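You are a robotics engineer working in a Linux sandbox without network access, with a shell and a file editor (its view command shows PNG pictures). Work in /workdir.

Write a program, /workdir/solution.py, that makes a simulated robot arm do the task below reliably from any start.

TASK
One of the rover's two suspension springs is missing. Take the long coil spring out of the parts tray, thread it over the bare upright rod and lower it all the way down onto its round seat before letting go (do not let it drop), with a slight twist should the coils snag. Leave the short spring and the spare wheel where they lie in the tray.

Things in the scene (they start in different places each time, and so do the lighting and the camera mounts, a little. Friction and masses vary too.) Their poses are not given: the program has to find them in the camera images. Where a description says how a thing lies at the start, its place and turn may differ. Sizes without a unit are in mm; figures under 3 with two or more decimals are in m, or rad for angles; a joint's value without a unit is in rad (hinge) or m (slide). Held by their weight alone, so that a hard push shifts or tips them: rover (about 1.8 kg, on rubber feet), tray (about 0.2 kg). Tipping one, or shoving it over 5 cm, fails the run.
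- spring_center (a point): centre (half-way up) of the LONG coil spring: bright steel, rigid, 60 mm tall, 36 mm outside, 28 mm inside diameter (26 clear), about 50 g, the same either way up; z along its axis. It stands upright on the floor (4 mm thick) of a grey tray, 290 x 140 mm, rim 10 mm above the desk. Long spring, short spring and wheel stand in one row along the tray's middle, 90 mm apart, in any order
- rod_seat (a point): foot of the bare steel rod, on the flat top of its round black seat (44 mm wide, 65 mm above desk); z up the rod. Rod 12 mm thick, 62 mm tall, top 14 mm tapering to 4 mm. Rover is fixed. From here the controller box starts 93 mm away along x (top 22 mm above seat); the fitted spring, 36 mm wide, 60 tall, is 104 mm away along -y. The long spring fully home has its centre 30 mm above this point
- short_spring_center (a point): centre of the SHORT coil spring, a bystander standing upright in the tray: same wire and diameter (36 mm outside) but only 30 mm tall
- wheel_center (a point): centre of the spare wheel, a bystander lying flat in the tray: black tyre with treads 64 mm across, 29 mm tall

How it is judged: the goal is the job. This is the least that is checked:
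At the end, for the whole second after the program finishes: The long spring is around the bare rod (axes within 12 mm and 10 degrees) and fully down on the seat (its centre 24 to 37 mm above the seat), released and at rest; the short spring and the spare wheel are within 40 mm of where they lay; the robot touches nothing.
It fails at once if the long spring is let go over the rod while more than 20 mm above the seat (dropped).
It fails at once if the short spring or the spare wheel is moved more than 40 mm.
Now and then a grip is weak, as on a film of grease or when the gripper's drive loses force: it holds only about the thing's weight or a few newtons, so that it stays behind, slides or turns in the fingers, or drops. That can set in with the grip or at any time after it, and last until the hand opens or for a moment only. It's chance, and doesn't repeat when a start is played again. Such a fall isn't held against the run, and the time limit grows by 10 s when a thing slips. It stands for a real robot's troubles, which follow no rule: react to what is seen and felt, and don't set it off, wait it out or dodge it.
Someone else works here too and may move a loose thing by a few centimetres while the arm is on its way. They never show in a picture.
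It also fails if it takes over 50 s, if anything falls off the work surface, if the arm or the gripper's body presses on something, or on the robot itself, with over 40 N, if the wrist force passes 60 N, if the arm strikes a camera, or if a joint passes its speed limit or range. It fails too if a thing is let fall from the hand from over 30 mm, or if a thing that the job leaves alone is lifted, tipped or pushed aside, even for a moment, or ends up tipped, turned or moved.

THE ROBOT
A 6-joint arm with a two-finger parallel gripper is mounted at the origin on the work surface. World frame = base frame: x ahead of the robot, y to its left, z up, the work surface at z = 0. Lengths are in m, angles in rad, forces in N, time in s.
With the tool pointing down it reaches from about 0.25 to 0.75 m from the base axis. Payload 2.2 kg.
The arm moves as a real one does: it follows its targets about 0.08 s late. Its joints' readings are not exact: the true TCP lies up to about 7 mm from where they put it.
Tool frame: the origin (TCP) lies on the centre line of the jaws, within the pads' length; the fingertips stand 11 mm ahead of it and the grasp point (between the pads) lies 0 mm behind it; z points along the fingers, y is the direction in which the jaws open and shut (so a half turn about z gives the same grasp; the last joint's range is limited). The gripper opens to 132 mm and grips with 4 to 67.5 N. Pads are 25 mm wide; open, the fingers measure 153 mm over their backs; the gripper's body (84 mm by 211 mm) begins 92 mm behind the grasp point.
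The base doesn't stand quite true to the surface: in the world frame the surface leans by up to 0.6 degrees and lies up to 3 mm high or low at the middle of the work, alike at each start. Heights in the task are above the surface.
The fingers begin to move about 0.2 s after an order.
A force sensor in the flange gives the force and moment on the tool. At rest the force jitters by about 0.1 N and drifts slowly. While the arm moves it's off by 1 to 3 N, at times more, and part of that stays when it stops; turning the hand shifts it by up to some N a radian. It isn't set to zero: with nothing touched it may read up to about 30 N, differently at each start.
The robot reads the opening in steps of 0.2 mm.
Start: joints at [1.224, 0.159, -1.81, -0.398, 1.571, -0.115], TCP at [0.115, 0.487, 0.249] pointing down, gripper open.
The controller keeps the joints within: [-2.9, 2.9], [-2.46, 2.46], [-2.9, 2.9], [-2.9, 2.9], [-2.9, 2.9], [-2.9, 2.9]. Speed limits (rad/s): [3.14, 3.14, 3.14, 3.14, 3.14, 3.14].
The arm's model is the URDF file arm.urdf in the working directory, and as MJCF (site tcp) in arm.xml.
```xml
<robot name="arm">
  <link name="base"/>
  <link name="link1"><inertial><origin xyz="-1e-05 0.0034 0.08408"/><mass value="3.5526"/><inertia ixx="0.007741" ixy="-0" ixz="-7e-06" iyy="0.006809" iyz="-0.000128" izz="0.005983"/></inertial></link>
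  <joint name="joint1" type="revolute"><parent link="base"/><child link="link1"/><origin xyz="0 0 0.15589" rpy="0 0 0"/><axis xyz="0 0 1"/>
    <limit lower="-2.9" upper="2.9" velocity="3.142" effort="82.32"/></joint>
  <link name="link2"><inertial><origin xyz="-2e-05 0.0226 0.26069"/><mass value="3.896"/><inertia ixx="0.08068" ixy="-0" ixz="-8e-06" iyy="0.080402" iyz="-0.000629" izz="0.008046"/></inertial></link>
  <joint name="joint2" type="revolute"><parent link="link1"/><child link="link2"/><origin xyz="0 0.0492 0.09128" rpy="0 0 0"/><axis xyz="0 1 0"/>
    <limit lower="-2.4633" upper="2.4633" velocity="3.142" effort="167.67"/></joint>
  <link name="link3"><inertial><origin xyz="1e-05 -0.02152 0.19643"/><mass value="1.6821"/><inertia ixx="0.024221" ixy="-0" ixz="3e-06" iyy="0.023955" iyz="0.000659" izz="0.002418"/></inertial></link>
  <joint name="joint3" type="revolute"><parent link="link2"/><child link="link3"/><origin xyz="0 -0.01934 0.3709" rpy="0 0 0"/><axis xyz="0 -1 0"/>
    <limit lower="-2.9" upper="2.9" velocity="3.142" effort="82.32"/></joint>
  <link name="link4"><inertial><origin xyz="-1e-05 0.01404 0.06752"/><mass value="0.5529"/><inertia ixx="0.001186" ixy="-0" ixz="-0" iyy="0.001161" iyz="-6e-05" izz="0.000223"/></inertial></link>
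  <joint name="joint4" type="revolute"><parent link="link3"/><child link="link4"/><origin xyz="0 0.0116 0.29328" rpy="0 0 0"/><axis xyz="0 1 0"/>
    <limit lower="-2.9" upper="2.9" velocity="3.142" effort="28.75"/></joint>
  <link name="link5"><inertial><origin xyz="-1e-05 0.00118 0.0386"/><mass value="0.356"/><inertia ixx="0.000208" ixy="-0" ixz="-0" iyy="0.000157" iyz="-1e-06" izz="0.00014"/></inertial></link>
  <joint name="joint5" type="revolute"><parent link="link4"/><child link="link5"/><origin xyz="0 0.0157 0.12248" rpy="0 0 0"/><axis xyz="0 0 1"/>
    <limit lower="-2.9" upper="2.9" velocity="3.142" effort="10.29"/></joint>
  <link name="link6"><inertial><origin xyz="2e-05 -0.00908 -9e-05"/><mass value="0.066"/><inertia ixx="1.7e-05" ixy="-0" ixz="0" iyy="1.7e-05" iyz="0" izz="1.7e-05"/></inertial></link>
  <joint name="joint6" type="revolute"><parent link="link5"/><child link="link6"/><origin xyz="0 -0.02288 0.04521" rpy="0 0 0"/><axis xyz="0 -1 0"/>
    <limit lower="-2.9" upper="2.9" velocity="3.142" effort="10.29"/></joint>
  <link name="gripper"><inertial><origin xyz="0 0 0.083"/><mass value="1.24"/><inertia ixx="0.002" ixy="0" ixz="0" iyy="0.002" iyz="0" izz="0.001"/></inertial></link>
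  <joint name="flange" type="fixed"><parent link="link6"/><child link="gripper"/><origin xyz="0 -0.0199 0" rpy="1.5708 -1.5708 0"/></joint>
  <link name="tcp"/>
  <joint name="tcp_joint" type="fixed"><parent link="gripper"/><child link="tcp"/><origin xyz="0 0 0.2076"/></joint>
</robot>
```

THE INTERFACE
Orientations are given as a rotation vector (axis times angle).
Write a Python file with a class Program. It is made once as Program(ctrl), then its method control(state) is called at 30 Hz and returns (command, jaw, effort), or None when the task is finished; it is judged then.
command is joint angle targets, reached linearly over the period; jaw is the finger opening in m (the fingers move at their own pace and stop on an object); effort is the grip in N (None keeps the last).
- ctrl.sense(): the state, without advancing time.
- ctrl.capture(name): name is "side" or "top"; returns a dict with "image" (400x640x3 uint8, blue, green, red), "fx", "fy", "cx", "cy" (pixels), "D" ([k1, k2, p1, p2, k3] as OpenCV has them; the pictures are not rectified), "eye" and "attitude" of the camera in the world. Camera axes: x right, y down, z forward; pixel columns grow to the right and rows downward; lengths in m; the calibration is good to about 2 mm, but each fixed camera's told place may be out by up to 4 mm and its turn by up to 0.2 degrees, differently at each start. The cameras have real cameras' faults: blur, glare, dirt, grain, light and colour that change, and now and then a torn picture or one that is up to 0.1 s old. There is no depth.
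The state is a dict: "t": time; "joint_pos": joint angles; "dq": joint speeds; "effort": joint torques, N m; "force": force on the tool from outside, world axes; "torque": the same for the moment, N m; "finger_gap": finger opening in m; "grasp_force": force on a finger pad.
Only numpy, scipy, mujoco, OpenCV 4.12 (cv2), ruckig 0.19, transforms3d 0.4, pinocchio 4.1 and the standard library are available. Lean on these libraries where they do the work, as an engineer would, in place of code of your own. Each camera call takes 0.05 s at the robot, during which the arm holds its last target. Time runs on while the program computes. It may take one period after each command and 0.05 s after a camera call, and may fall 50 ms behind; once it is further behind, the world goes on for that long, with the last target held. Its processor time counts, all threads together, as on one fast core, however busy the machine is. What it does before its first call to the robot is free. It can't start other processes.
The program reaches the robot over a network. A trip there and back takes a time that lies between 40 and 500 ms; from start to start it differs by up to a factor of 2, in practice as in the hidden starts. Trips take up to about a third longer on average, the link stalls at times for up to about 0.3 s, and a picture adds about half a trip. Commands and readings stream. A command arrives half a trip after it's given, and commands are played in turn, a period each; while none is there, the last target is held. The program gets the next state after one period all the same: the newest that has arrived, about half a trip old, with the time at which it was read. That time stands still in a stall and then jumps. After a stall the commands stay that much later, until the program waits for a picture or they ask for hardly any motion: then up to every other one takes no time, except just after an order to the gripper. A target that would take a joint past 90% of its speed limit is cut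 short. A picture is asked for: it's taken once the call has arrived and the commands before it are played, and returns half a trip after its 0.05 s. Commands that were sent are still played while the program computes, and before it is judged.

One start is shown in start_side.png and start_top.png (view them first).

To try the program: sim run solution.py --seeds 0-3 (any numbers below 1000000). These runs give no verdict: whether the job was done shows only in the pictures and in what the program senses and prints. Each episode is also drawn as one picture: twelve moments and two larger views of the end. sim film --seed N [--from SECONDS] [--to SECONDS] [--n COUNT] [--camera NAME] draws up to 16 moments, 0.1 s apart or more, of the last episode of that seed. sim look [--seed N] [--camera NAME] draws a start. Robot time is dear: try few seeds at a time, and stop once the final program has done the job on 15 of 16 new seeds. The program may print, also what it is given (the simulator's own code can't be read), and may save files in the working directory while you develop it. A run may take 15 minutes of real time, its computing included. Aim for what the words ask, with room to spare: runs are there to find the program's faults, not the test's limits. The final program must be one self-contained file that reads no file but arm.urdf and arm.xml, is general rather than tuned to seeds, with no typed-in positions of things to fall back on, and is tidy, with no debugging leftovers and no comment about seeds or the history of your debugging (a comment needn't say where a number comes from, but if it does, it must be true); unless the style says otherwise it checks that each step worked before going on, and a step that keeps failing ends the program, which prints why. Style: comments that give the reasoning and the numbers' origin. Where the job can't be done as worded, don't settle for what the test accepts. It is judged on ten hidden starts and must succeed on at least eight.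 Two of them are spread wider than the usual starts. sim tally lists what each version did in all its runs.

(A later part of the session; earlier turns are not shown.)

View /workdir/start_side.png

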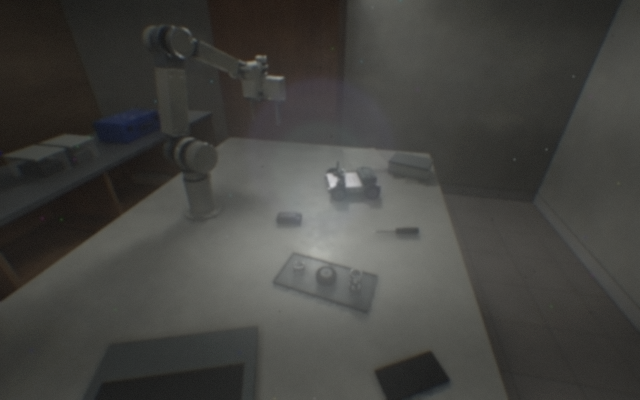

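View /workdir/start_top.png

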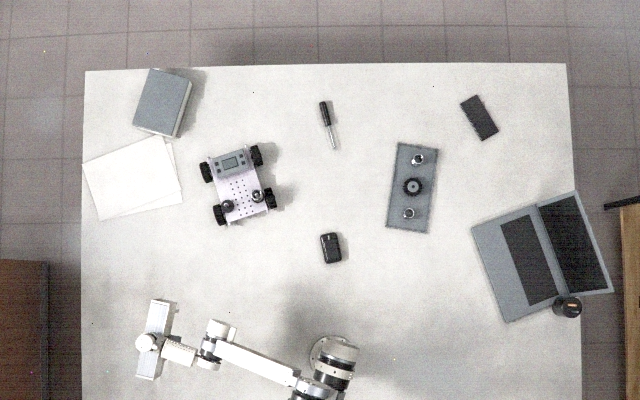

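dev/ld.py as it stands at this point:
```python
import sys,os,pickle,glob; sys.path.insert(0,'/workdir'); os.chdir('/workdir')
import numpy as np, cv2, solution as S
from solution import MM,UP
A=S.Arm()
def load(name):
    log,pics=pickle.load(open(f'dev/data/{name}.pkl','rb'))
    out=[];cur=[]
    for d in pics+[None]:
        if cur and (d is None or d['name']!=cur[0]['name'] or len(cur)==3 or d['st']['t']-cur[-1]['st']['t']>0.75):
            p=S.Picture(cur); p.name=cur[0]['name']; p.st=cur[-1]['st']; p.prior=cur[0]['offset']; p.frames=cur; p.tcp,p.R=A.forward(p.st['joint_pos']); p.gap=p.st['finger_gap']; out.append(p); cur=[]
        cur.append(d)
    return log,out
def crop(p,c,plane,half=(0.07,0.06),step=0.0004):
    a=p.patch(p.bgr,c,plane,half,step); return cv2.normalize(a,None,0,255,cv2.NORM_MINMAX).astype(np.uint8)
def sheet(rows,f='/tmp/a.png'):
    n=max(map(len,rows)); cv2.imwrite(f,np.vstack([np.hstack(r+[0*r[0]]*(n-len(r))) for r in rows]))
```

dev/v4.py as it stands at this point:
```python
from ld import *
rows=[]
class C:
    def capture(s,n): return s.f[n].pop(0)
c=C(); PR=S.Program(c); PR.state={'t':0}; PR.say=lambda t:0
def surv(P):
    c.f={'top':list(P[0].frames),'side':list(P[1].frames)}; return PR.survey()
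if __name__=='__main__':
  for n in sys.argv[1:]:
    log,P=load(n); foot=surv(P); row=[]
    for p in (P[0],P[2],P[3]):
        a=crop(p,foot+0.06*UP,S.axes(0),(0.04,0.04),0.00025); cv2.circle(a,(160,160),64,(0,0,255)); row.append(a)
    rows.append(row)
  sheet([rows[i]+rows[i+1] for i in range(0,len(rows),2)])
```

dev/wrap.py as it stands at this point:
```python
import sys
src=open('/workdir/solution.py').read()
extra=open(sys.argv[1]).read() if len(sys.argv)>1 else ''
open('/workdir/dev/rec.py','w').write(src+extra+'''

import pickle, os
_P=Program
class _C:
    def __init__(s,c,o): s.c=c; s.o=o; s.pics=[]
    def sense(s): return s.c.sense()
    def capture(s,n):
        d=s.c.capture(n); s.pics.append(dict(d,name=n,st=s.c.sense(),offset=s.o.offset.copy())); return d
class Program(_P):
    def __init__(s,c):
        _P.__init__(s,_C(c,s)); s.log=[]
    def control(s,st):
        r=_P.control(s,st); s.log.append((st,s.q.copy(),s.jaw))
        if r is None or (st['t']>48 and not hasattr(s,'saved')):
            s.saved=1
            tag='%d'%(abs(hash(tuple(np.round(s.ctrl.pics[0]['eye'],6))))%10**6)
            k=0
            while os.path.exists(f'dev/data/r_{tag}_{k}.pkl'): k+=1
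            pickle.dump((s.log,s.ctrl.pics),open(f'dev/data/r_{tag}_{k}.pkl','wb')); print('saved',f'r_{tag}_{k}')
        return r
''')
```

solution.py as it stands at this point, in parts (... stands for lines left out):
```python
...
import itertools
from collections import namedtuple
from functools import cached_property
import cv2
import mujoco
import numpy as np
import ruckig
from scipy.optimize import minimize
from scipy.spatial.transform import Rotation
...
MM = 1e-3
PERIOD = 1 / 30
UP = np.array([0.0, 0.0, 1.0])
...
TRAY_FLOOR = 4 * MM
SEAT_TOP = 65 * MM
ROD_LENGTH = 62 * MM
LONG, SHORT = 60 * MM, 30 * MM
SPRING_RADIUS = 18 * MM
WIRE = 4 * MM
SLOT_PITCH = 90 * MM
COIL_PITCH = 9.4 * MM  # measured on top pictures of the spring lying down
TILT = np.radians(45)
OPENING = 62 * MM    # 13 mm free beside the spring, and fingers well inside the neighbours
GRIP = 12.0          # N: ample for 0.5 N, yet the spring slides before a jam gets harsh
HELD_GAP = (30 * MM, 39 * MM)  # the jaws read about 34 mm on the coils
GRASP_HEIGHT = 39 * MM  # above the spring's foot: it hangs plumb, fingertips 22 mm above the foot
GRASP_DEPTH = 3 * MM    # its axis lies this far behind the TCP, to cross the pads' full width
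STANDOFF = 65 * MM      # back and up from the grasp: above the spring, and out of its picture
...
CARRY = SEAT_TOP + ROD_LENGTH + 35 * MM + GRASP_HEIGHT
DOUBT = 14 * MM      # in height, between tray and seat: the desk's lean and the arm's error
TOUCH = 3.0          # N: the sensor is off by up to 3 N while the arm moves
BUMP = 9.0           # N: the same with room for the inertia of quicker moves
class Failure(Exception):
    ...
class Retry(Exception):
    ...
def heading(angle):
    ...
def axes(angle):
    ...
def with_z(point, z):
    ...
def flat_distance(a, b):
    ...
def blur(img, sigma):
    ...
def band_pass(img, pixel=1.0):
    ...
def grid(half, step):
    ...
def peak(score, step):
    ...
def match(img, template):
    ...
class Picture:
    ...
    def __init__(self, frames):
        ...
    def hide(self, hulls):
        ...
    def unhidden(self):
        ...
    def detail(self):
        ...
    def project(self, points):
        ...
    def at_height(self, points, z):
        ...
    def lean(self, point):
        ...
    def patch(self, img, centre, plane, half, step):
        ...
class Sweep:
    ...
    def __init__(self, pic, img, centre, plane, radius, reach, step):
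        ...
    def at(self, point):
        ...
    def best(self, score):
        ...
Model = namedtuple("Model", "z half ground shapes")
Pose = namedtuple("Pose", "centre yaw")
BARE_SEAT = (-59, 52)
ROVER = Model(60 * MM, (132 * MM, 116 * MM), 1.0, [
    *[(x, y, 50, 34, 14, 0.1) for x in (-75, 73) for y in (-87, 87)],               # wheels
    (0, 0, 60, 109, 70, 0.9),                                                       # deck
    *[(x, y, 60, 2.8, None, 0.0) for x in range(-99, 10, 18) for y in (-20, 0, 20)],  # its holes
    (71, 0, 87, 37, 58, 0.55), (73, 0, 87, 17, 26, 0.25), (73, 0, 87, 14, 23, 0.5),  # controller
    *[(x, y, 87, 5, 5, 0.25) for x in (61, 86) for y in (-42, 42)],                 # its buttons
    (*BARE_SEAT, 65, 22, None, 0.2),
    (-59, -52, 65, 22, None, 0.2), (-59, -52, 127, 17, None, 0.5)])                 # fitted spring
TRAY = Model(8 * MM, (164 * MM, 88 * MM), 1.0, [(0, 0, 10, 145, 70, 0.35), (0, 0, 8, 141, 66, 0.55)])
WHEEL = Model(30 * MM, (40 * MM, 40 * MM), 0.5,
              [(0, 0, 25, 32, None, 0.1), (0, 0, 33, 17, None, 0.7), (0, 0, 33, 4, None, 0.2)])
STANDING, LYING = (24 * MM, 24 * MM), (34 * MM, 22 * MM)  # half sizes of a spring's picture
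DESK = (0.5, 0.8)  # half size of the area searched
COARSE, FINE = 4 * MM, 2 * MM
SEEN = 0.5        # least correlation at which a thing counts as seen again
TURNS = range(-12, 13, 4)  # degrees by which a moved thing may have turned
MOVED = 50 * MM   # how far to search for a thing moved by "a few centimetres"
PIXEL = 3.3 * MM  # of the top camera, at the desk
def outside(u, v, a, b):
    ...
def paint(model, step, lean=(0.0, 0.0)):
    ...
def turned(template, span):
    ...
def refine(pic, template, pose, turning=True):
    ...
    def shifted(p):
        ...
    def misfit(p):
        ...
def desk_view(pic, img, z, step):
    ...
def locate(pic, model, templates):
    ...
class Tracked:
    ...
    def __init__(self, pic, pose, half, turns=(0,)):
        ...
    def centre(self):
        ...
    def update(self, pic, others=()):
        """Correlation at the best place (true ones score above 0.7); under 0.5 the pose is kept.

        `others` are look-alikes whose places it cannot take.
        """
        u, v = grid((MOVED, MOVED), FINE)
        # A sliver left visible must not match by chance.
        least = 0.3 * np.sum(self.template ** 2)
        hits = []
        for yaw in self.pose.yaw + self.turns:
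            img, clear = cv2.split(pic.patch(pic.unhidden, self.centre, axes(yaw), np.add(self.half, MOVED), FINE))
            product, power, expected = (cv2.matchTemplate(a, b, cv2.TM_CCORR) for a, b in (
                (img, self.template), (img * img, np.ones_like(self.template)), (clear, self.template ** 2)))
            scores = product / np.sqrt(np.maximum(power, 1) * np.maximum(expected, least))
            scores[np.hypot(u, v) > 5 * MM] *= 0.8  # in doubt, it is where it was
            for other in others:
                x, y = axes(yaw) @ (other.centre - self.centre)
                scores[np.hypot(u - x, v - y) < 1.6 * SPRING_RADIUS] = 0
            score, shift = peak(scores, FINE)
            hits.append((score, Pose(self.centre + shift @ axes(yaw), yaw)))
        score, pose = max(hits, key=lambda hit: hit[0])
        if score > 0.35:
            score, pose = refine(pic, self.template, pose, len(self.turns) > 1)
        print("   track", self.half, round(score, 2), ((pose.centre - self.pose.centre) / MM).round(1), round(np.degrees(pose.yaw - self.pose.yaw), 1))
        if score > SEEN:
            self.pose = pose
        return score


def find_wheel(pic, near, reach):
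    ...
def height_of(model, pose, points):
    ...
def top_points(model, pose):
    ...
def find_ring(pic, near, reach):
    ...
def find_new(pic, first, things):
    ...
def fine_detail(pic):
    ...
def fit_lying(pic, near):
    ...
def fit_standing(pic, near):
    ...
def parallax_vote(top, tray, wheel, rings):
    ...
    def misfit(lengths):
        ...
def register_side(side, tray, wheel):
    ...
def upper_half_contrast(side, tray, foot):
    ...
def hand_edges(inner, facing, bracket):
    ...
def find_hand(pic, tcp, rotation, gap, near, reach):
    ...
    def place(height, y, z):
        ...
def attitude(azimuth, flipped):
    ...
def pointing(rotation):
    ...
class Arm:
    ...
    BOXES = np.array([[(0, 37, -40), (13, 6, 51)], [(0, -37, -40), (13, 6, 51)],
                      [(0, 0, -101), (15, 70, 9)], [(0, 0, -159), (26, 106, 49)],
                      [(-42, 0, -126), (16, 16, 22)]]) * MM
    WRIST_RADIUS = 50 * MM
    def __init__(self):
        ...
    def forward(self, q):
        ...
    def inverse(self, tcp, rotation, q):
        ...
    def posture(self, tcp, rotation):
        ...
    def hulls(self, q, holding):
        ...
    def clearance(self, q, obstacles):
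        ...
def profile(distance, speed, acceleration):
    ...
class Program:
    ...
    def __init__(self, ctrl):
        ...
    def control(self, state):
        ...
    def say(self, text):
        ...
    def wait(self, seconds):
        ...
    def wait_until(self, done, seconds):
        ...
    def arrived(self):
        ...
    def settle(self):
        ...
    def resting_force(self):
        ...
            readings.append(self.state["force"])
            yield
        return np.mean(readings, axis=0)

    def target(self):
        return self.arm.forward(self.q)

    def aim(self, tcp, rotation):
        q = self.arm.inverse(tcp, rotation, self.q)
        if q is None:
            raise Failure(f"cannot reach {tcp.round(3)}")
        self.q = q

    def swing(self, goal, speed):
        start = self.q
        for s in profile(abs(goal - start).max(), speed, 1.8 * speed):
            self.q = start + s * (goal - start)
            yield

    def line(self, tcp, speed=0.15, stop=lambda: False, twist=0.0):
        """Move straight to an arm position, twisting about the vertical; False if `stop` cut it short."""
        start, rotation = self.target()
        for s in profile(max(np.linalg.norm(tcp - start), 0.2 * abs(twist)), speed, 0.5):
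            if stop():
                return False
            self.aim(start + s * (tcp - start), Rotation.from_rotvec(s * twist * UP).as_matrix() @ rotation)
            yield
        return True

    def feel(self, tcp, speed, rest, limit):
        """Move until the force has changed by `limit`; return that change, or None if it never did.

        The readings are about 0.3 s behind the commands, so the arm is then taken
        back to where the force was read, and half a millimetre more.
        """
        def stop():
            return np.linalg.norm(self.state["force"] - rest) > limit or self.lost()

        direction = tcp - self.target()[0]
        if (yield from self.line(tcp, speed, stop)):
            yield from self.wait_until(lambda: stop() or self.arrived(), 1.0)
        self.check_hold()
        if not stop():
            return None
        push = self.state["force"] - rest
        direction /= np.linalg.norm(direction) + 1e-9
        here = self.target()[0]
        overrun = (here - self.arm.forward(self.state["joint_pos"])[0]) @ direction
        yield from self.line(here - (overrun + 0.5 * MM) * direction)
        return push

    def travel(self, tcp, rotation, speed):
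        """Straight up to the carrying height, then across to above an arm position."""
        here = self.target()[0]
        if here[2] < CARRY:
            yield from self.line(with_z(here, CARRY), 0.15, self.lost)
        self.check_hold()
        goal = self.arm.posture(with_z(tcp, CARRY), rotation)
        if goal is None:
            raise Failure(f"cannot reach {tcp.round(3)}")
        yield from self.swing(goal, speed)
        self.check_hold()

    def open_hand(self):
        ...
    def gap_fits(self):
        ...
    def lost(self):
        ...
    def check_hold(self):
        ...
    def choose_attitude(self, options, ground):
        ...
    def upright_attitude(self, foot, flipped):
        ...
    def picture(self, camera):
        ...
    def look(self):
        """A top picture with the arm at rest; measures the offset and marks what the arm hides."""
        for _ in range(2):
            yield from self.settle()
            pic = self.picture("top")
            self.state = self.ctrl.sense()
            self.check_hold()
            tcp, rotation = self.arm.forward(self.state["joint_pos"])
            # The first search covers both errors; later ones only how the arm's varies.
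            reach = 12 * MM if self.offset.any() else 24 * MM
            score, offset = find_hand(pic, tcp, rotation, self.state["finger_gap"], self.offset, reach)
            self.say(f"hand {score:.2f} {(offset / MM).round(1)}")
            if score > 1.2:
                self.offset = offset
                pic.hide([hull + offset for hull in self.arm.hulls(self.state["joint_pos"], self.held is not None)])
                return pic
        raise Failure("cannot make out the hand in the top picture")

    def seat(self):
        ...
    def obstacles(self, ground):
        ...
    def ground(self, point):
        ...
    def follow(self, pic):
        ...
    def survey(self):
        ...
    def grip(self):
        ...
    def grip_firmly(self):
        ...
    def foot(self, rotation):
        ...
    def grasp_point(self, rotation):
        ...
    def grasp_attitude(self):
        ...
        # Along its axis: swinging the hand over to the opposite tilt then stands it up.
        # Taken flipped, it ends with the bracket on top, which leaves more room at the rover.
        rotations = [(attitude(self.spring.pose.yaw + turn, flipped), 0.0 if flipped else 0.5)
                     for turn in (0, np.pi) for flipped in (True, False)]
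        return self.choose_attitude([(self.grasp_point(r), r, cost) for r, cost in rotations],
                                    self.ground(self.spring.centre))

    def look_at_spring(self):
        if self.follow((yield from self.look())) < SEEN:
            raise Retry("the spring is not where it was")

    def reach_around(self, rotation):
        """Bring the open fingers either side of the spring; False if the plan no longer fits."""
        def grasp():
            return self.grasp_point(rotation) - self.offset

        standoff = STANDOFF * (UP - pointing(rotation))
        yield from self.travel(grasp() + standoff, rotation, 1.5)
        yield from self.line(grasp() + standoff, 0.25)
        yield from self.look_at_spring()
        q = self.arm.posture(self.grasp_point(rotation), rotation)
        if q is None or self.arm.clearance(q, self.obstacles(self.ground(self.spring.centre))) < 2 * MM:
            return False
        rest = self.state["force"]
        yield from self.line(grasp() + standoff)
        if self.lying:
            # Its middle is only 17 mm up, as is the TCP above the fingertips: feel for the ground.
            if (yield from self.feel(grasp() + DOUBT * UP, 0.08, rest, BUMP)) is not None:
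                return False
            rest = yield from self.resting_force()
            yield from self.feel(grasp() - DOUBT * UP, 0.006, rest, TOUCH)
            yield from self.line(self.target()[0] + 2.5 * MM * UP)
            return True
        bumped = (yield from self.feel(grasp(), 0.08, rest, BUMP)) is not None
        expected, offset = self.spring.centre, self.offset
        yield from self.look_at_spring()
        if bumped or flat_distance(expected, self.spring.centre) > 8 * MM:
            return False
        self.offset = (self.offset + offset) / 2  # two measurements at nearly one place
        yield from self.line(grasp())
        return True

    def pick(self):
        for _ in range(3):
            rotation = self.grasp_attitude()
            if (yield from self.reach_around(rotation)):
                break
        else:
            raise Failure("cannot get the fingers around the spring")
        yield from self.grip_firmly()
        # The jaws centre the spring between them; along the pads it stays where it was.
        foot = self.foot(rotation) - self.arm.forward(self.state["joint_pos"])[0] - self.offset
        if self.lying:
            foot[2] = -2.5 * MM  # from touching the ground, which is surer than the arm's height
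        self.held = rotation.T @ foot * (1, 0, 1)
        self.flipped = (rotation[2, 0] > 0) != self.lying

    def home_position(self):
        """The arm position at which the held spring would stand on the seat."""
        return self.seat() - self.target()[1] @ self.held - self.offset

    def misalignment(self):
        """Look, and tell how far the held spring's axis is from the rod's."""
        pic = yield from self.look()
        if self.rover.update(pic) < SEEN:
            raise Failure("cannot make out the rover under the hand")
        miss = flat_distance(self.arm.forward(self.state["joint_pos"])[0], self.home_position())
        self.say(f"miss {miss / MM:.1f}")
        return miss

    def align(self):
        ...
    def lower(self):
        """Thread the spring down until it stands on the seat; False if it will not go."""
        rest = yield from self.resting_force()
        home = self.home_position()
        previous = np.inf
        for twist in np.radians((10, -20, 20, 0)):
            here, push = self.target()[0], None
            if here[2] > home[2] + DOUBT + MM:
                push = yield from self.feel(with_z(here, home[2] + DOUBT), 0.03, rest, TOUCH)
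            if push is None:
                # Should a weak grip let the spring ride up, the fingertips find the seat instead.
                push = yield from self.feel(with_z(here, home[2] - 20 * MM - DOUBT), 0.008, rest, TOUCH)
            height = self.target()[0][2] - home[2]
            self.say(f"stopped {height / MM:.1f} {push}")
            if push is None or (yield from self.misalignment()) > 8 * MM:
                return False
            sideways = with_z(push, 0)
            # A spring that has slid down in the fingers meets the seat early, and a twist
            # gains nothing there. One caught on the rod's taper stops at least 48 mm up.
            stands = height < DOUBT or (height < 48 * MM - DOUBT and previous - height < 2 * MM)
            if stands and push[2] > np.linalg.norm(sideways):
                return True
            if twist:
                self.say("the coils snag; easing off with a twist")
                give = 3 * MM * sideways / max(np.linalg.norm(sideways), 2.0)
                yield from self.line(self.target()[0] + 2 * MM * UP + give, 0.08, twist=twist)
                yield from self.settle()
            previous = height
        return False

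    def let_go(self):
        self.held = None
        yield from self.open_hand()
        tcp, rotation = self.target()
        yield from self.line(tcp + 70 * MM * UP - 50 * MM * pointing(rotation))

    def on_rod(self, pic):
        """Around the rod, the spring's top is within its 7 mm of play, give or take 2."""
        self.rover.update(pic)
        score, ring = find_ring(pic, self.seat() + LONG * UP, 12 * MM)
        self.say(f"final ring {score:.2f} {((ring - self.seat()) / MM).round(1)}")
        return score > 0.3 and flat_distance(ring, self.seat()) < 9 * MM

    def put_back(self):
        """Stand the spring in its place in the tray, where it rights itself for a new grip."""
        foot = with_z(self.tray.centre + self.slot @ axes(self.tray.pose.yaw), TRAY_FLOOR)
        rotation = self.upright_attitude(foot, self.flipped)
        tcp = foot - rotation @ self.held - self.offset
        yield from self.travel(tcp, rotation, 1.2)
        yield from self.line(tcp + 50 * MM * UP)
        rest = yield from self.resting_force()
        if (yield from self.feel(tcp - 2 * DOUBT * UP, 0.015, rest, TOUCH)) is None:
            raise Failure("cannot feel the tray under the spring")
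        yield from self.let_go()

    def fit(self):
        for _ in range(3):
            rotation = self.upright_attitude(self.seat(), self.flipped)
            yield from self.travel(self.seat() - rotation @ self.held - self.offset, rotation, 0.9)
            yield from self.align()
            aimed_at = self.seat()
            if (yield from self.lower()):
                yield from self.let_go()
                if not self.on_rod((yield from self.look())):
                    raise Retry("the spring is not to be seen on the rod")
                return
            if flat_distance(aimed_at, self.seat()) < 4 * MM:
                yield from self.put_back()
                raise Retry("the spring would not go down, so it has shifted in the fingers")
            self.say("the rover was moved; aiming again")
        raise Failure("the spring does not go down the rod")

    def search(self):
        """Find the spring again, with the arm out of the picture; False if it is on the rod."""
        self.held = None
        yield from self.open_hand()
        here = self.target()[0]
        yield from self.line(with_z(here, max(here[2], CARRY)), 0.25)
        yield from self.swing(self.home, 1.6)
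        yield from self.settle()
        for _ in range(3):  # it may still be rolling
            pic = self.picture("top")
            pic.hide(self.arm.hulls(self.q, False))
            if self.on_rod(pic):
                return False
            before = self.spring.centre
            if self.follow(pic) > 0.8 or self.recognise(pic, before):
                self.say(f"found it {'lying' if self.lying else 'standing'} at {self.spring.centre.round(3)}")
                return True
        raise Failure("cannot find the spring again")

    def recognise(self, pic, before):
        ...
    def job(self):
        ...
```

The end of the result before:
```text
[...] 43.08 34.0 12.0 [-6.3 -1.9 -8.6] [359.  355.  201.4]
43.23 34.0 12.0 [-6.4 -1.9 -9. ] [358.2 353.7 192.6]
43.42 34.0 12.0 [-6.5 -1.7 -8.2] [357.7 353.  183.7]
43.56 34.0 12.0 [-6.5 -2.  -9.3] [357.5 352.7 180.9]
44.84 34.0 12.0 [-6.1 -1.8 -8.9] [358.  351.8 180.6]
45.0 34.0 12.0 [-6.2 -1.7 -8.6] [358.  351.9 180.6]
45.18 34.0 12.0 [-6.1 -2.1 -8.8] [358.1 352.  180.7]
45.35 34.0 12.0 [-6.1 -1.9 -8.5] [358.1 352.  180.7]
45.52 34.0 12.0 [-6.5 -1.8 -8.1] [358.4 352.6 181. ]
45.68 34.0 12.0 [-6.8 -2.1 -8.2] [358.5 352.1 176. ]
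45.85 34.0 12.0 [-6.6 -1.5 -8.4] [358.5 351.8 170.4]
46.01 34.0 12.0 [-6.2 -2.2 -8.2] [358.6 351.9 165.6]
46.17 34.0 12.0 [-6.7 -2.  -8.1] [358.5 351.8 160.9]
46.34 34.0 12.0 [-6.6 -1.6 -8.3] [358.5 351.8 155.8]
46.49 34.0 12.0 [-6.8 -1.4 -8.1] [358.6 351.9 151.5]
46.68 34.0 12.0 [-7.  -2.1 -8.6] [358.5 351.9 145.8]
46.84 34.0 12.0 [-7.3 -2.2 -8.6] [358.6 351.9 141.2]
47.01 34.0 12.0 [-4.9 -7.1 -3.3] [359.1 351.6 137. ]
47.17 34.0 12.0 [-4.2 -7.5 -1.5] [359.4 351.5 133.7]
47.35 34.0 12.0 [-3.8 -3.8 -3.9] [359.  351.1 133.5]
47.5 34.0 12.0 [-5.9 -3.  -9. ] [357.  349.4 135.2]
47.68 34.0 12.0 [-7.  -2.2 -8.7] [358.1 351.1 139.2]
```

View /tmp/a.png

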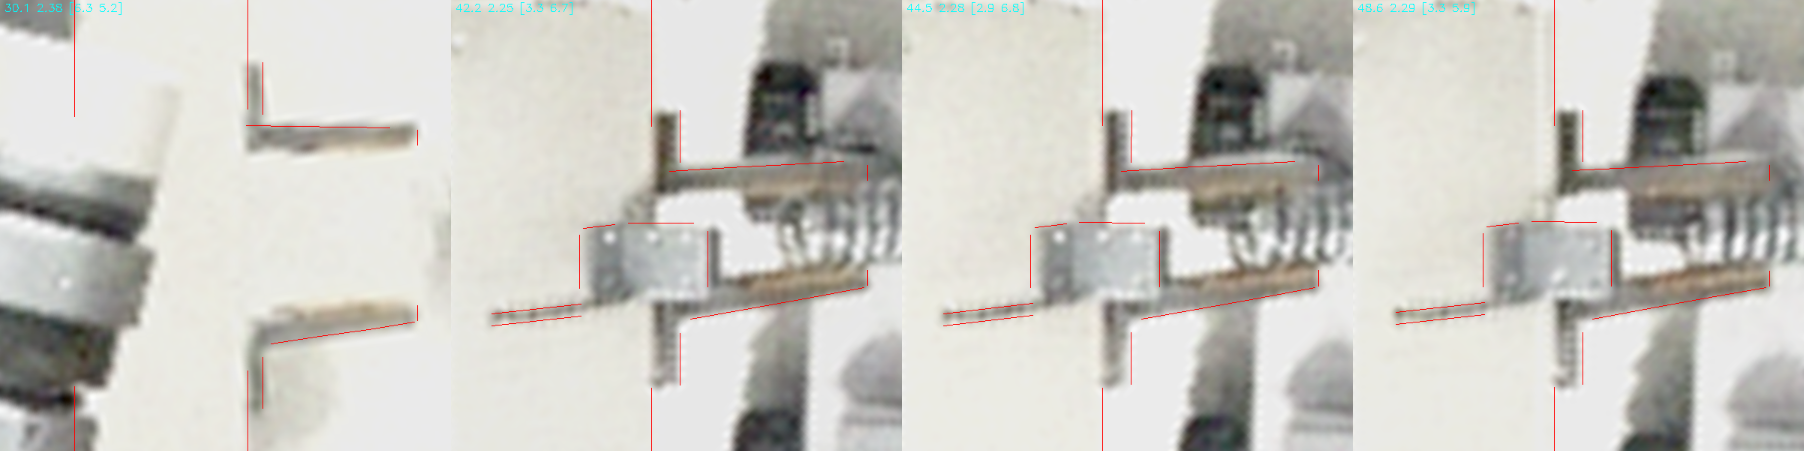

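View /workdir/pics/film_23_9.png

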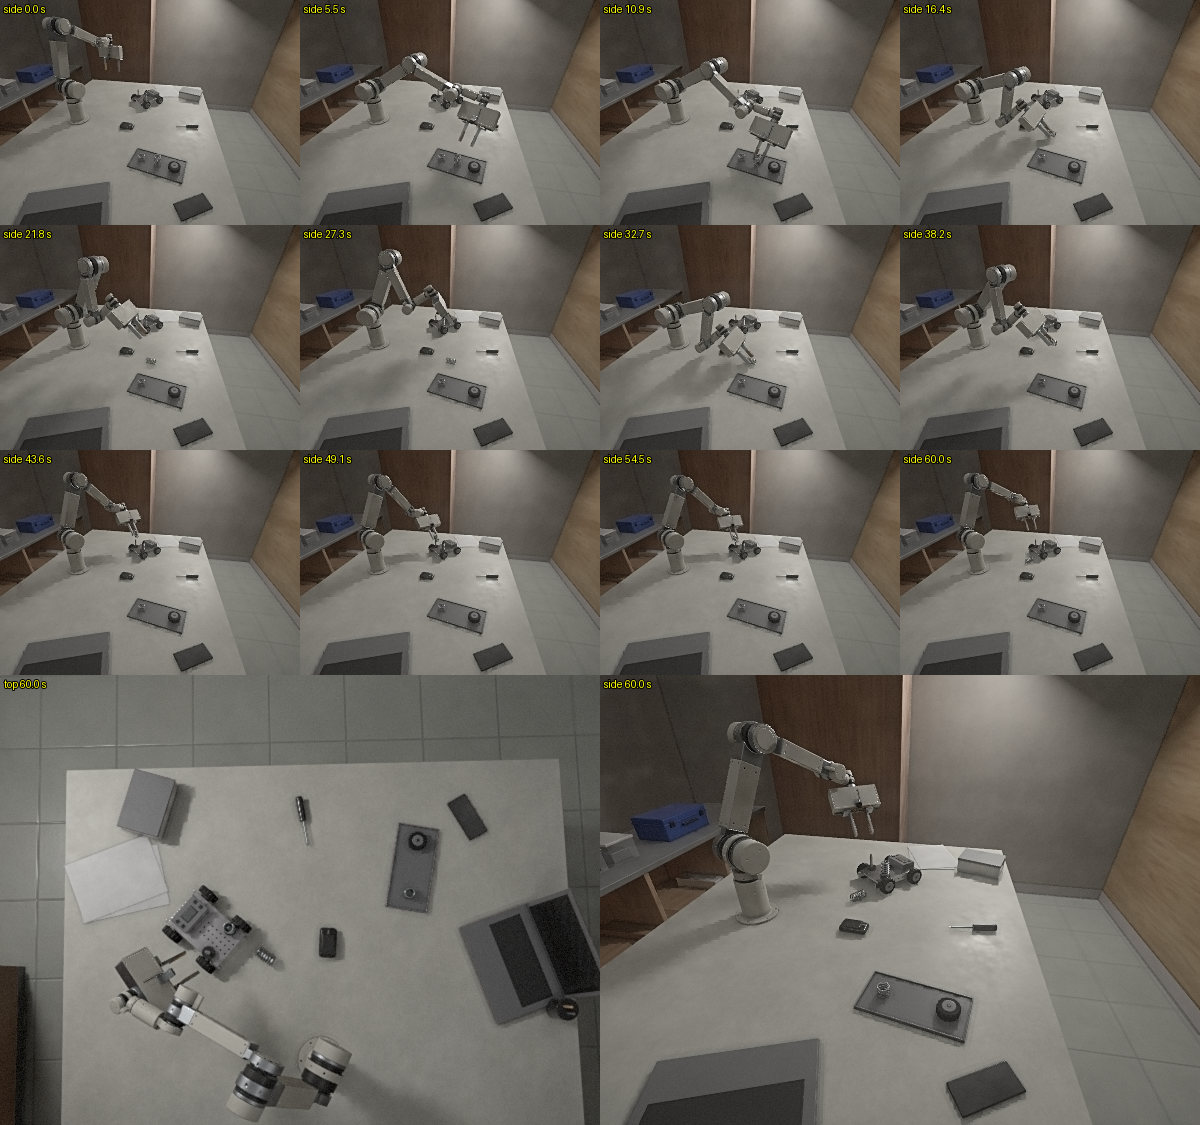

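```bash
cd /workdir; cat > dev/c1.py <<'E'
from ld import *
from v4 import surv,PR
import io,contextlib
D=[]
for f in sorted(glob.glob('dev/data/r_*.pkl')):
    n=os.path.basename(f)[:-4]; log,P=load(n); surv(P); o=[]
    for p in P:
        g=[cv2.blur(x['image'].mean(2)/x['image'].mean(),(9,9)) for x in p.frames]
        if len(g)==3 and p.name=='top':
            m=np.median(g,0); D+= [(round(float(abs(x-m)[40:300,100:540].max()),2),n,round(p.st['t'],1),i) for i,x in enumerate(g)]
        if p.name=='top' and p.gap<0.04 and p.R[2,0]<-0.5 and p.tcp[2]>0.08:
            _,off=S.find_hand(p,p.tcp,p.R,p.gap,p.prior,0.012); c=p.tcp+off-0.003*S.pointing(p.R)+0.021*UP
            sc,r=S.find_ring(p,c,0.007)
            o.append('z%.0f %.2f(%.0f) F%.1f'%(p.tcp[2]*1000,sc,np.linalg.norm(r-c)*1000,p.st['force'][2]))
    print(n,' | '.join(o))
D.sort(reverse=True); print(len(D),D[:14],np.median([d[0] for d in D]))
E
python dev/c1.py
```

```text
r_134981_0 
r_134981_1 z201 0.46(3) F-0.3 | z180 0.60(4) F-0.3
r_230923_0 z201 0.32(2) F-15.9 | z153 0.50(2) F-16.3 | z153 0.45(1) F-16.1
r_230923_1 z201 0.31(1) F-16.3 | z181 0.50(3) F-15.4 | z180 0.35(2) F-15.6 | z104 0.53(1) F-2.7
r_270768_0 z201 0.69(1) F-4.3 | z104 0.75(1) F8.1
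r_286252_0 z201 0.34(3) F-3.3 | z181 0.28(9) F-3.2 | z107 0.51(2) F5.4
r_336093_0 z201 0.35(9) F-0.7 | z104 0.48(3) F9.2
r_336093_1 z201 0.25(4) F-0.6 | z181 0.33(1) F-0.5 | z104 0.59(2) F9.6
r_43547_0 z201 0.57(2) F-22.0 | z94 0.72(1) F-13.6
r_539947_0 
r_539947_1 z201 0.32(6) F-9.5 | z181 0.32(5) F-8.8 | z141 0.34(5) F-9.3
r_780654_0 z201 0.57(1) F-5.4 | z181 0.65(2) F-5.2 | z104 0.45(2) F3.4
r_803687_0 z201 0.60(6) F-1.0 | z181 0.89(6) F-0.3 | z98 0.97(5) F12.4
r_916729_0 
r_916729_1 z201 0.31(1) F11.0 | z180 0.68(2) F11.1 | z103 0.62(2) F24.5
306 [(0.33, 'r_916729_0', 5.5, 0), (0.31, 'r_916729_1', 27.2, 2), (0.31, 'r_916729_1', 8.4, 1), (0.3, 'r_916729_1', 43.4, 1), (0.3, 'r_916729_1', 36.3, 1), (0.3, 'r_916729_0', 21.1, 0), (0.29, 'r_916729_1', 5.4, 1), (0.28, 'r_916729_1', 45.8, 1), (0.28, 'r_916729_1', 34.3, 1), (0.28, 'r_916729_1', 22.2, 1), (0.28, 'r_916729_0', 8.5, 1), (0.27, 'r_916729_1', 30.0, 1), (0.27, 'r_916729_1', 5.4, 0), (0.27, 'r_916729_1', 0.6, 1)] 0.03
```

```bash
cd /workdir; python - <<'E'
s=open('solution.py').read()
def cut(a,b,new):
    global s
    i=s.index(a); j=s.index(b,i) if b else len(s); s=s[:i]+new+s[j:]
def rep(a,b,n=1):
    global s
    assert s.count(a)==n,(s.count(a),a); s=s.replace(a,b)
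cut("    def swing(self","    def line(self",'''    def swing(self, goal, speed):
        """Move in joint space, lifting the shoulder on the way so that the TCP does not sag."""
        start = self.q
        ways = np.linspace(0, 1, 21)
        x, y, z = np.array([self.arm.forward(start + s * (goal - start))[0] for s in ways]).T
        sag = (min(z[0], z[-1]) - z) / np.hypot(x, y)
        lift = max(0, np.max(sag[1:-1] / (ways * (1 - ways))[1:-1]))
        for s in profile(abs(goal - start).max() + lift, speed, 1.8 * speed):
            self.q = start + s * (goal - start)
            self.q[1] -= lift * s * (1 - s)
            yield

''')
cut("    def feel(self","    def travel(",'''    def feel(self, tcp, speed, rest, limit):
        """Move until the force is `limit` away from rest; return its peak, or None if it never was.

        The readings trail the commands by about 0.3 s, so the arm is then taken back to
        where the force was read, and 1.2 mm more, which its joints' friction swallows.
        """
        pushes = []

        def stop():
            pushes.append(self.state["force"] - rest)
            return np.linalg.norm(pushes[-1]) > limit or self.lost()

        direction = tcp - self.target()[0]
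        if (yield from self.line(tcp, speed, stop)):
            yield from self.wait_until(lambda: stop() or self.arrived(), 1.0)
        self.check_hold()
        if not stop():
            return None
        direction /= np.linalg.norm(direction) + 1e-9
        here = self.target()[0]
        overrun = (here - self.measured()) @ direction
        for _ in itertools.chain(self.line(here - (overrun + 1.2 * MM) * direction), self.wait(0.2)):
            pushes.append(self.state["force"] - rest)
            yield
        return max(pushes, key=np.linalg.norm)

''')
rep("    def aim(self","    def measured(self):\n        return self.arm.forward(self.state[\"joint_pos\"])[0]\n\n    def aim(self")
rep("self.foot(rotation) - self.arm.forward(self.state[\"joint_pos\"])[0] - self.offset","self.foot(rotation) - self.measured() - self.offset")
cut("    def misalignment(","    def let_go",'''    def look_at_rod(self):
        """The picture, and how far the held spring's axis is from the rod's."""
        pic = yield from self.look()
        if self.rover.update(pic) < SEEN:
            raise Failure("cannot make out the rover under the hand")
        miss = flat_distance(self.measured(), self.home_position())
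        self.say(f"miss {miss / MM:.1f}")
        return pic, miss

    def align(self):
        """Bring the spring's foot 15 mm over the rod's tip, and see it on the axis from there."""
        for _ in range(4):
            _, miss = yield from self.look_at_rod()
            here, hover = self.target()[0], self.home_position() + (ROD_LENGTH + 15 * MM) * UP
            rest = self.state["force"]
            yield from self.line(with_z(hover, here[2]))
            if here[2] > hover[2] + 2 * MM:
                yield from self.feel(hover, 0.04, rest, 2 * TOUCH)
            elif miss < 4 * MM:
                return
        raise Failure("cannot get the spring in line with the rod")

    def descend(self, home):
        """Go down to the next firm contact; return its force, or None if there is none."""
        for _ in range(4):
            rest = yield from self.resting_force()
            here, push = self.target()[0], None
            if here[2] > home[2] + DOUBT + MM:
                push = yield from self.feel(with_z(here, home[2] + DOUBT), 0.025, rest, TOUCH)
            if push is None:
                # Should a weak grip let the spring ride up, the fingertips find the seat instead.
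                push = yield from self.feel(with_z(here, home[2] - 22 * MM - DOUBT), 0.008, rest, TOUCH)
            self.say(f"stopped {(self.target()[0][2] - home[2]) / MM:.1f} {push}")
            # On anything solid the overrun builds 7 N or more; less is a brush or the sensor's drift.
            if push is None or np.linalg.norm(push) > 5:
                return push
        return None

    def lower(self):
        """Thread the spring down until it stands on the seat; False if it will not go."""
        home = self.home_position()
        previous = np.inf
        for twist in np.radians((10, -20, 20, 0)):
            push = yield from self.descend(home)
            if push is None:
                return False
            height = self.target()[0][2] - home[2]
            pic, miss = yield from self.look_at_rod()
            if miss > 9 * MM:
                return False
            sideways = with_z(push, 0)
            # A spring that has slid down in the fingers meets the seat early: a twist gains
            # nothing, and it is seen around the rod. One caught on the taper is 48 mm up or more.
            slid = height < 48 * MM - DOUBT and previous - height < 2 * MM and self.on_rod(pic)
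            if (height < DOUBT or slid) and push[2] > np.linalg.norm(sideways):
                return True
            if twist:
                self.say("the coils snag; easing off with a twist")
                give = 3 * MM * sideways / max(np.linalg.norm(sideways), TOUCH)
                yield from self.line(self.target()[0] + 2 * MM * UP + give, 0.08, twist=twist)
            previous = height
        return False

''')
cut("    def on_rod(","    def put_back",'''    def on_rod(self, pic):
        """Whether a spring's top coil is seen around the rod: within its 7 mm of play, and 2 more.

        Seated springs scored 0.45 or more, the bare seat and a tipped spring 0.34 or less.
        """
        score, ring = find_ring(pic, self.seat() + LONG * UP, 12 * MM)
        self.say(f"final ring {score:.2f} {((ring - self.seat()) / MM).round(1)}")
        return score > 0.38 and flat_distance(ring, self.seat()) < 9 * MM

''')
rep("                if not self.on_rod((yield from self.look())):","                pic = yield from self.look()\n                self.rover.update(pic)\n                if not self.on_rod(pic):")
rep("            if self.on_rod(pic):\n                return False","            self.rover.update(pic)\n            if self.on_rod(pic):\n                return False")
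rep("""        if score > SEEN:
            self.pose = pose
""","""        # A poor match a few millimetres off is the work of a shadow, not a move.
        if score > (SEEN if flat_distance(pose.centre, self.centre) > 6 * MM else 0.9):
            self.pose = pose
""")
rep("reach = 12 * MM if self.offset.any() else 24 * MM","reach = 16 * MM if self.offset.any() else 26 * MM")
cut("    def look_at_spring","    def reach_around","")
rep("""        yield from self.look_at_spring()
        q = ""","""        if self.follow((yield from self.look())) < SEEN:
            raise Retry("the spring is not where it was")
        q = """)
rep("        yield from self.look_at_spring()\n","        self.follow((yield from self.look()))\n")
rep("self.feel(grasp() + DOUBT * UP, 0.08,","self.feel(grasp() + 18 * MM * UP, 0.06,")
rep("grasp() - DOUBT * UP, 0.006,","grasp() - DOUBT * UP, 0.008,")
rep("self.target()[0] + 2.5 * MM * UP","self.target()[0] + 2 * MM * UP")
open('solution.py','w').write(s)
E
python dev/wrap.py; timeout 3000 sim run dev/rec.py --seeds 10-17 | grep -v "track (0.04\|track (0.164\|drawn"
```

```text
seed 10: ran (31.02 s, 1.4 s of it while the program computed)
  peaks (forces smoothed over 0.04 s; joint_speed as a share of its limit): {'wrist_N': 12.15, 'joint_speed': 0.48}
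  printed:
      0.0 s  rover 0.70 tray 0.68 wheel 0.87
      0.0 s  votes [-6.5 -1.2]
      6.6 s  hand 2.32 [ 1.3  4.1 -0. ]
       track (0.024, 0.024) 1.0 [-0.1  0.1  0. ] 0.0
       track (0.024, 0.024) 0.99 [0. 0. 0.] 0.0
     10.0 s  hand 2.46 [ 0.3  4.3 -0. ]
       track (0.024, 0.024) 0.96 [0. 0. 0.] 0.0
       track (0.024, 0.024) 0.97 [0.1 0.2 0. ] 0.0
     11.1 s  gap 0.034776 11.999842249078938
     15.3 s  hand 2.46 [ 2.5  3.9 -0. ]
       track (0.132, 0.116) 0.99 [ 0. -0.  0.] -0.0
     15.3 s  miss 1.5
     18.0 s  hand 2.29 [ 2.   3.7 -0. ]
       track (0.132, 0.116) 0.98 [0.1 0.  0. ] 0.1
     18.0 s  miss 0.7
     24.3 s  stopped 1.4 [-2.02769125  1.22934468 12.44280249]
     26.2 s  hand 2.37 [ 1.9  4.5 -0. ]
       track (0.132, 0.116) 0.97 [-0.1  0.   0. ] -0.0
     26.2 s  miss 1.8
     29.4 s  hand 2.51 [ 1.9  3.5 -0. ]
       track (0.132, 0.116) 0.92 [-0.1  0.1  0. ] 0.0
     29.4 s  final ring 0.84 [ 0.4  1.4 60. ]
     29.4 s  the long spring is on its seat
    saved r_893683_0
seed 11: ran (28.41 s, 1.33 s of it while the program computed)
  peaks (forces smoothed over 0.04 s; joint_speed as a share of its limit): {'wrist_N': 12.99, 'joint_speed': 0.48}
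  printed:
      0.0 s  rover 0.72 tray 0.70 wheel 0.85
      0.0 s  votes [9.6 5.9]
      5.6 s  hand 1.95 [-6.   3.3  0. ]
       track (0.024, 0.024) 0.95 [0. 0. 0.] 0.0
       track (0.024, 0.024) 0.94 [0. 0. 0.] 0.0
      8.8 s  hand 1.86 [-6.5  2.8  0. ]
       track (0.024, 0.024) 0.94 [0. 0. 0.] 0.0
       track (0.024, 0.024) 0.94 [0. 0. 0.] 0.0
      9.7 s  gap 0.034587 11.999615643944708
     13.7 s  hand 1.93 [-3.7  1.2  0. ]
       track (0.132, 0.116) 0.97 [0.2 0.2 0. ] 0.1
     13.7 s  miss 3.2
     16.2 s  hand 2.18 [-3.7  1.6  0. ]
       track (0.132, 0.116) 0.97 [0.2 0.1 0. ] 0.1
     16.2 s  miss 0.3
     22.4 s  stopped 1.2 [-2.42572096  0.86274335 13.18226992]
     24.1 s  hand 2.22 [-3.9  1.3  0. ]
       track (0.132, 0.116) 0.95 [-0.   0.2  0. ] -0.0
     24.1 s  miss 1.5
     26.8 s  hand 1.92 [-3.6  0.8  0. ]
       track (0.132, 0.116) 0.86 [-0.2 -0.1  0. ] -0.0
     26.8 s  final ring 0.96 [-0.6 -0.4 60. ]
     26.8 s  the long spring is on its seat
    saved r_109986_0
seed 12: ran (27.97 s, 1.47 s of it while the program computed)
  peaks (forces smoothed over 0.04 s; joint_speed as a share of its limit): {'wrist_N': 8.22, 'joint_speed': 0.47}
  printed:
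      0.0 s  rover 0.67 tray 0.65 wheel 0.84
      0.0 s  votes [4.6 0.9]
      5.3 s  hand 2.56 [ 3.8  9.1 -0. ]
       track (0.024, 0.024) 0.93 [ 0.3 -0.1  0. ] 0.0
       track (0.024, 0.024) 0.99 [0. 0. 0.] 0.0
      8.5 s  hand 2.15 [ 3.8  8.  -0. ]
       track (0.024, 0.024) 0.73 [-0.2 -0.6  0. ] 0.0
       track (0.024, 0.024) 0.66 [ 0.8 -0.6  0. ] 0.0
      9.5 s  gap 0.034398000000000005 11.98651148709132
     13.7 s  hand 2.59 [ 1.8 10.1  0. ]
       track (0.132, 0.116) 0.99 [ 0. -0.  0.] 0.0
     13.7 s  miss 3.1
     15.9 s  hand 2.75 [1.6 9.6 0. ]
       track (0.132, 0.116) 0.99 [0. 0. 0.] 0.0
     15.9 s  miss 0.5
     22.1 s  stopped 1.4 [-1.74914909 -0.9557127   8.7253628 ]
     23.7 s  hand 2.62 [ 1.5 10.   0. ]
       track (0.132, 0.116) 0.97 [0.  0.1 0. ] 0.0
     23.7 s  miss 1.4
     26.4 s  hand 2.71 [0.3 9.5 0. ]
       track (0.132, 0.116) 0.95 [-0.1 -0.1  0. ] 0.0
     26.4 s  final ring 0.88 [ 1.6  0.6 60. ]
     26.4 s  the long spring is on its seat
    saved r_33601_0
seed 13: ran (29.24 s, 1.21 s of it while the program computed)
  peaks (forces smoothed over 0.04 s; joint_speed as a share of its limit): {'wrist_N': 17.99, 'joint_speed': 0.47}; upsets: ['rover was moved 32 mm at 2.5 s']
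  printed:
      0.0 s  rover 0.67 tray 0.73 wheel 0.86
      0.0 s  votes [-22.2  -7. ]
      5.3 s  hand 2.38 [ 7.8  6.2 -0. ]
       track (0.024, 0.024) 0.77 [-0.2 -0.3  0. ] 0.0
       track (0.024, 0.024) 0.99 [0. 0. 0.] 0.0
      8.7 s  hand 2.00 [ 8.1  4.9 -0. ]
       track (0.024, 0.024) 0.68 [-0.4 -1.8  0. ] 0.0
       track (0.024, 0.024) 0.98 [0. 0. 0.] 0.0
      9.6 s  gap 0.03402 11.99488917049166
     14.2 s  hand 2.62 [ 2.6  6.8 -0. ]
       track (0.132, 0.116) 0.88 [-17.5 -26.9   0. ] 0.1
     14.2 s  miss 31.0
     16.9 s  hand 2.71 [ 2.6  6.  -0. ]
       track (0.132, 0.116) 0.89 [0.1 0.  0. ] -0.0
     16.9 s  miss 0.9
     23.3 s  stopped 1.3 [-3.73560488 -1.01170392 17.77198097]
     25.0 s  hand 2.50 [3.2 5.7 0. ]
       track (0.132, 0.116) 0.89 [ 0.1 -0.   0. ] -0.0
     25.0 s  miss 1.9
     27.7 s  hand 2.83 [2.1 6.3 0. ]
       track (0.132, 0.116) 0.86 [0.1 0.  0. ] 0.0
     27.7 s  final ring 0.85 [ 2.6 -1.4 60. ]
     27.7 s  the long spring is on its seat
    saved r_890864_0
seed 14: ran (30.26 s, 1.67 s of it while the program computed)
  peaks (forces smoothed over 0.04 s; joint_speed as a share of its limit): {'wrist_N': 9.99, 'joint_speed': 0.48}
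  printed:
      0.0 s  rover 0.65 tray 0.70 wheel 0.88
      0.0 s  votes [-12.3  -7.1]
      6.0 s  hand 2.71 [-0.3  8.9  0. ]
       track (0.024, 0.024) 0.86 [-0.1 -0.4  0. ] 0.0
       track (0.024, 0.024) 0.88 [-0.5 -0.3  0. ] 0.0
      9.5 s  hand 2.31 [-0.7  7.6  0. ]
       track (0.024, 0.024) 0.84 [ 0.6 -0.4  0. ] 0.0
       track (0.024, 0.024) 0.86 [-0.9 -0.5  0. ] 0.0
     10.5 s  gap 0.034965 11.982488253561314
     14.8 s  hand 2.54 [-4.6  9.   0. ]
       track (0.132, 0.116) 0.99 [-0.1 -0.   0. ] -0.0
     14.8 s  miss 4.5
     17.6 s  hand 2.57 [-4.1  8.8  0. ]
       track (0.132, 0.116) 0.99 [0.1 0.  0. ] 0.0
     17.6 s  miss 0.6
     23.9 s  stopped 1.7 [-2.44902862 -0.77702665 10.29182562]
     25.7 s  hand 2.61 [-4.8  8.9 -0. ]
       track (0.132, 0.116) 0.98 [-0. -0.  0.] 0.1
     25.7 s  miss 1.0
     28.7 s  hand 2.69 [-5.2  8.8 -0. ]
       track (0.132, 0.116) 0.96 [-0.  -0.1  0. ] 0.0
     28.7 s  final ring 0.60 [ 1.4 -0.6 60. ]
     28.7 s  the long spring is on its seat
    saved r_623173_0
seed 15: ran (28.39 s, 1.21 s of it while the program computed)
  peaks (forces smoothed over 0.04 s; joint_speed as a share of its limit): {'wrist_N': 10.05, 'joint_speed': 0.47}
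  printed:
      0.0 s  rover 0.71 tray 0.72 wheel 0.85
      0.0 s  votes [5.6 2.9]
      5.4 s  hand 2.07 [-3.3  6.6  0. ]
       track (0.024, 0.024) 0.99 [0.1 0.1 0. ] 0.0
       track (0.024, 0.024) 1.0 [0. 0. 0.] 0.0
      8.8 s  hand 2.04 [-2.1  7.2 -0. ]
       track (0.024, 0.024) 0.97 [-0.1 -0.1  0. ] 0.0
       track (0.024, 0.024) 1.0 [0. 0. 0.] 0.0
     10.0 s  gap 0.034776 12.000145951760715
     14.1 s  hand 2.36 [ 0.8  5.9 -0. ]
       track (0.132, 0.116) 0.99 [ 0. -0.  0.] -0.0
     14.1 s  miss 3.5
     16.4 s  hand 2.36 [ 0.8  6.3 -0. ]
       track (0.132, 0.116) 0.99 [0. 0. 0.] 0.0
     16.4 s  miss 0.4
     22.5 s  stopped 1.3 [-2.55108172  0.84756687 10.63510229]
     24.1 s  hand 2.47 [ 0.7  6.4 -0. ]
       track (0.132, 0.116) 0.99 [-0.  -0.1  0. ] -0.0
     24.1 s  miss 1.3
     26.8 s  hand 2.41 [ 1.2  5.9 -0. ]
       track (0.132, 0.116) 0.93 [-0.   0.2  0. ] 0.1
     26.8 s  final ring 0.77 [-0.4  1.6 60. ]
     26.8 s  the long spring is on its seat
    saved r_421678_0
seed 16: ran (31.86 s, 1.33 s of it while the program computed)
  peaks (forces smoothed over 0.04 s; joint_speed as a share of its limit): {'wrist_N': 9.05, 'joint_speed': 0.47}; upsets: ['rover was moved 20 mm at 3.3 s']
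  printed:
      0.0 s  rover 0.60 tray 0.71 wheel 0.86
      0.0 s  votes [32.1  4.9]
      6.4 s  hand 2.33 [ 1.9 -0.9 -0. ]
       track (0.024, 0.024) 0.87 [-0.6  0.1  0. ] 0.0
       track (0.024, 0.024) 0.31 [-28. -40.   0.] 0.0
     10.0 s  hand 2.39 [ 1.6 -1.2 -0. ]
       track (0.024, 0.024) 0.87 [-0.6  0.1  0. ] 0.0
       track (0.024, 0.024) 0.24 [28. 34.  0.] 0.0
     11.0 s  gap 0.034587 12.000103880773167
     15.9 s  hand 2.50 [-4.2  0.3  0. ]
       track (0.132, 0.116) 0.93 [19.6 -3.9  0. ] -0.0
     15.9 s  miss 27.1
     18.9 s  hand 2.61 [-3.5  0.3  0. ]
       track (0.132, 0.116) 0.93 [ 0. -0.  0.] 0.0
     18.9 s  miss 1.2
     25.3 s  stopped 1.5 [-2.64898004 -0.93852015  9.08184078]
     27.2 s  hand 2.55 [-4.2  0.3 -0. ]
       track (0.132, 0.116) 0.92 [0. 0. 0.] -0.0
     27.2 s  miss 0.8
     30.3 s  hand 2.68 [-4.5  0.  -0. ]
       track (0.132, 0.116) 0.9 [-0.1 -0.   0. ] 0.0
     30.3 s  final ring 0.77 [ 1.6 -1.1 60. ]
     30.3 s  the long spring is on its seat
    saved r_731990_0
seed 17: ran (28.22 s, 1.18 s of it while the program computed)
  peaks (forces smoothed over 0.04 s; joint_speed as a share of its limit): {'wrist_N': 13.52, 'joint_speed': 0.48}
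  printed:
      0.0 s  rover 0.71 tray 0.75 wheel 0.86
      0.0 s  votes [10.1  5.2]
      5.2 s  hand 2.36 [-5.5 10.  -0. ]
       track (0.024, 0.024) 0.95 [0. 0. 0.] 0.0
       track (0.024, 0.024) 1.0 [0. 0. 0.] 0.0
      8.6 s  hand 2.50 [-6.4  9.3  0. ]
       track (0.024, 0.024) 0.93 [0.4 0.2 0. ] 0.0
       track (0.024, 0.024) 0.98 [0.1 0.1 0. ] 0.0
      9.6 s  gap 0.034587 11.99984602535551
     13.8 s  hand 2.41 [-1.7  8.6  0. ]
       track (0.132, 0.116) 0.96 [0. 0. 0.] 0.0
     13.8 s  miss 4.4
     16.1 s  hand 2.43 [-2.3  8.1  0. ]
       track (0.132, 0.116) 0.96 [-0.1  0.   0. ] -0.0
     16.1 s  miss 0.8
     22.3 s  stopped 0.8 [-2.806871    1.44187323 13.50453946]
     23.9 s  hand 2.39 [-2.6  8.4 -0. ]
       track (0.132, 0.116) 0.97 [ 0. -0.  0.] 0.0
     23.9 s  miss 0.9
     26.6 s  hand 2.30 [-2.8  8.8 -0. ]
       track (0.132, 0.116) 0.9 [0. 0. 0.] 0.0
     26.6 s  final ring 0.68 [-1.9 -0.4 60. ]
     26.6 s  the long spring is on its seat
    saved r_414491_0
8 run
```

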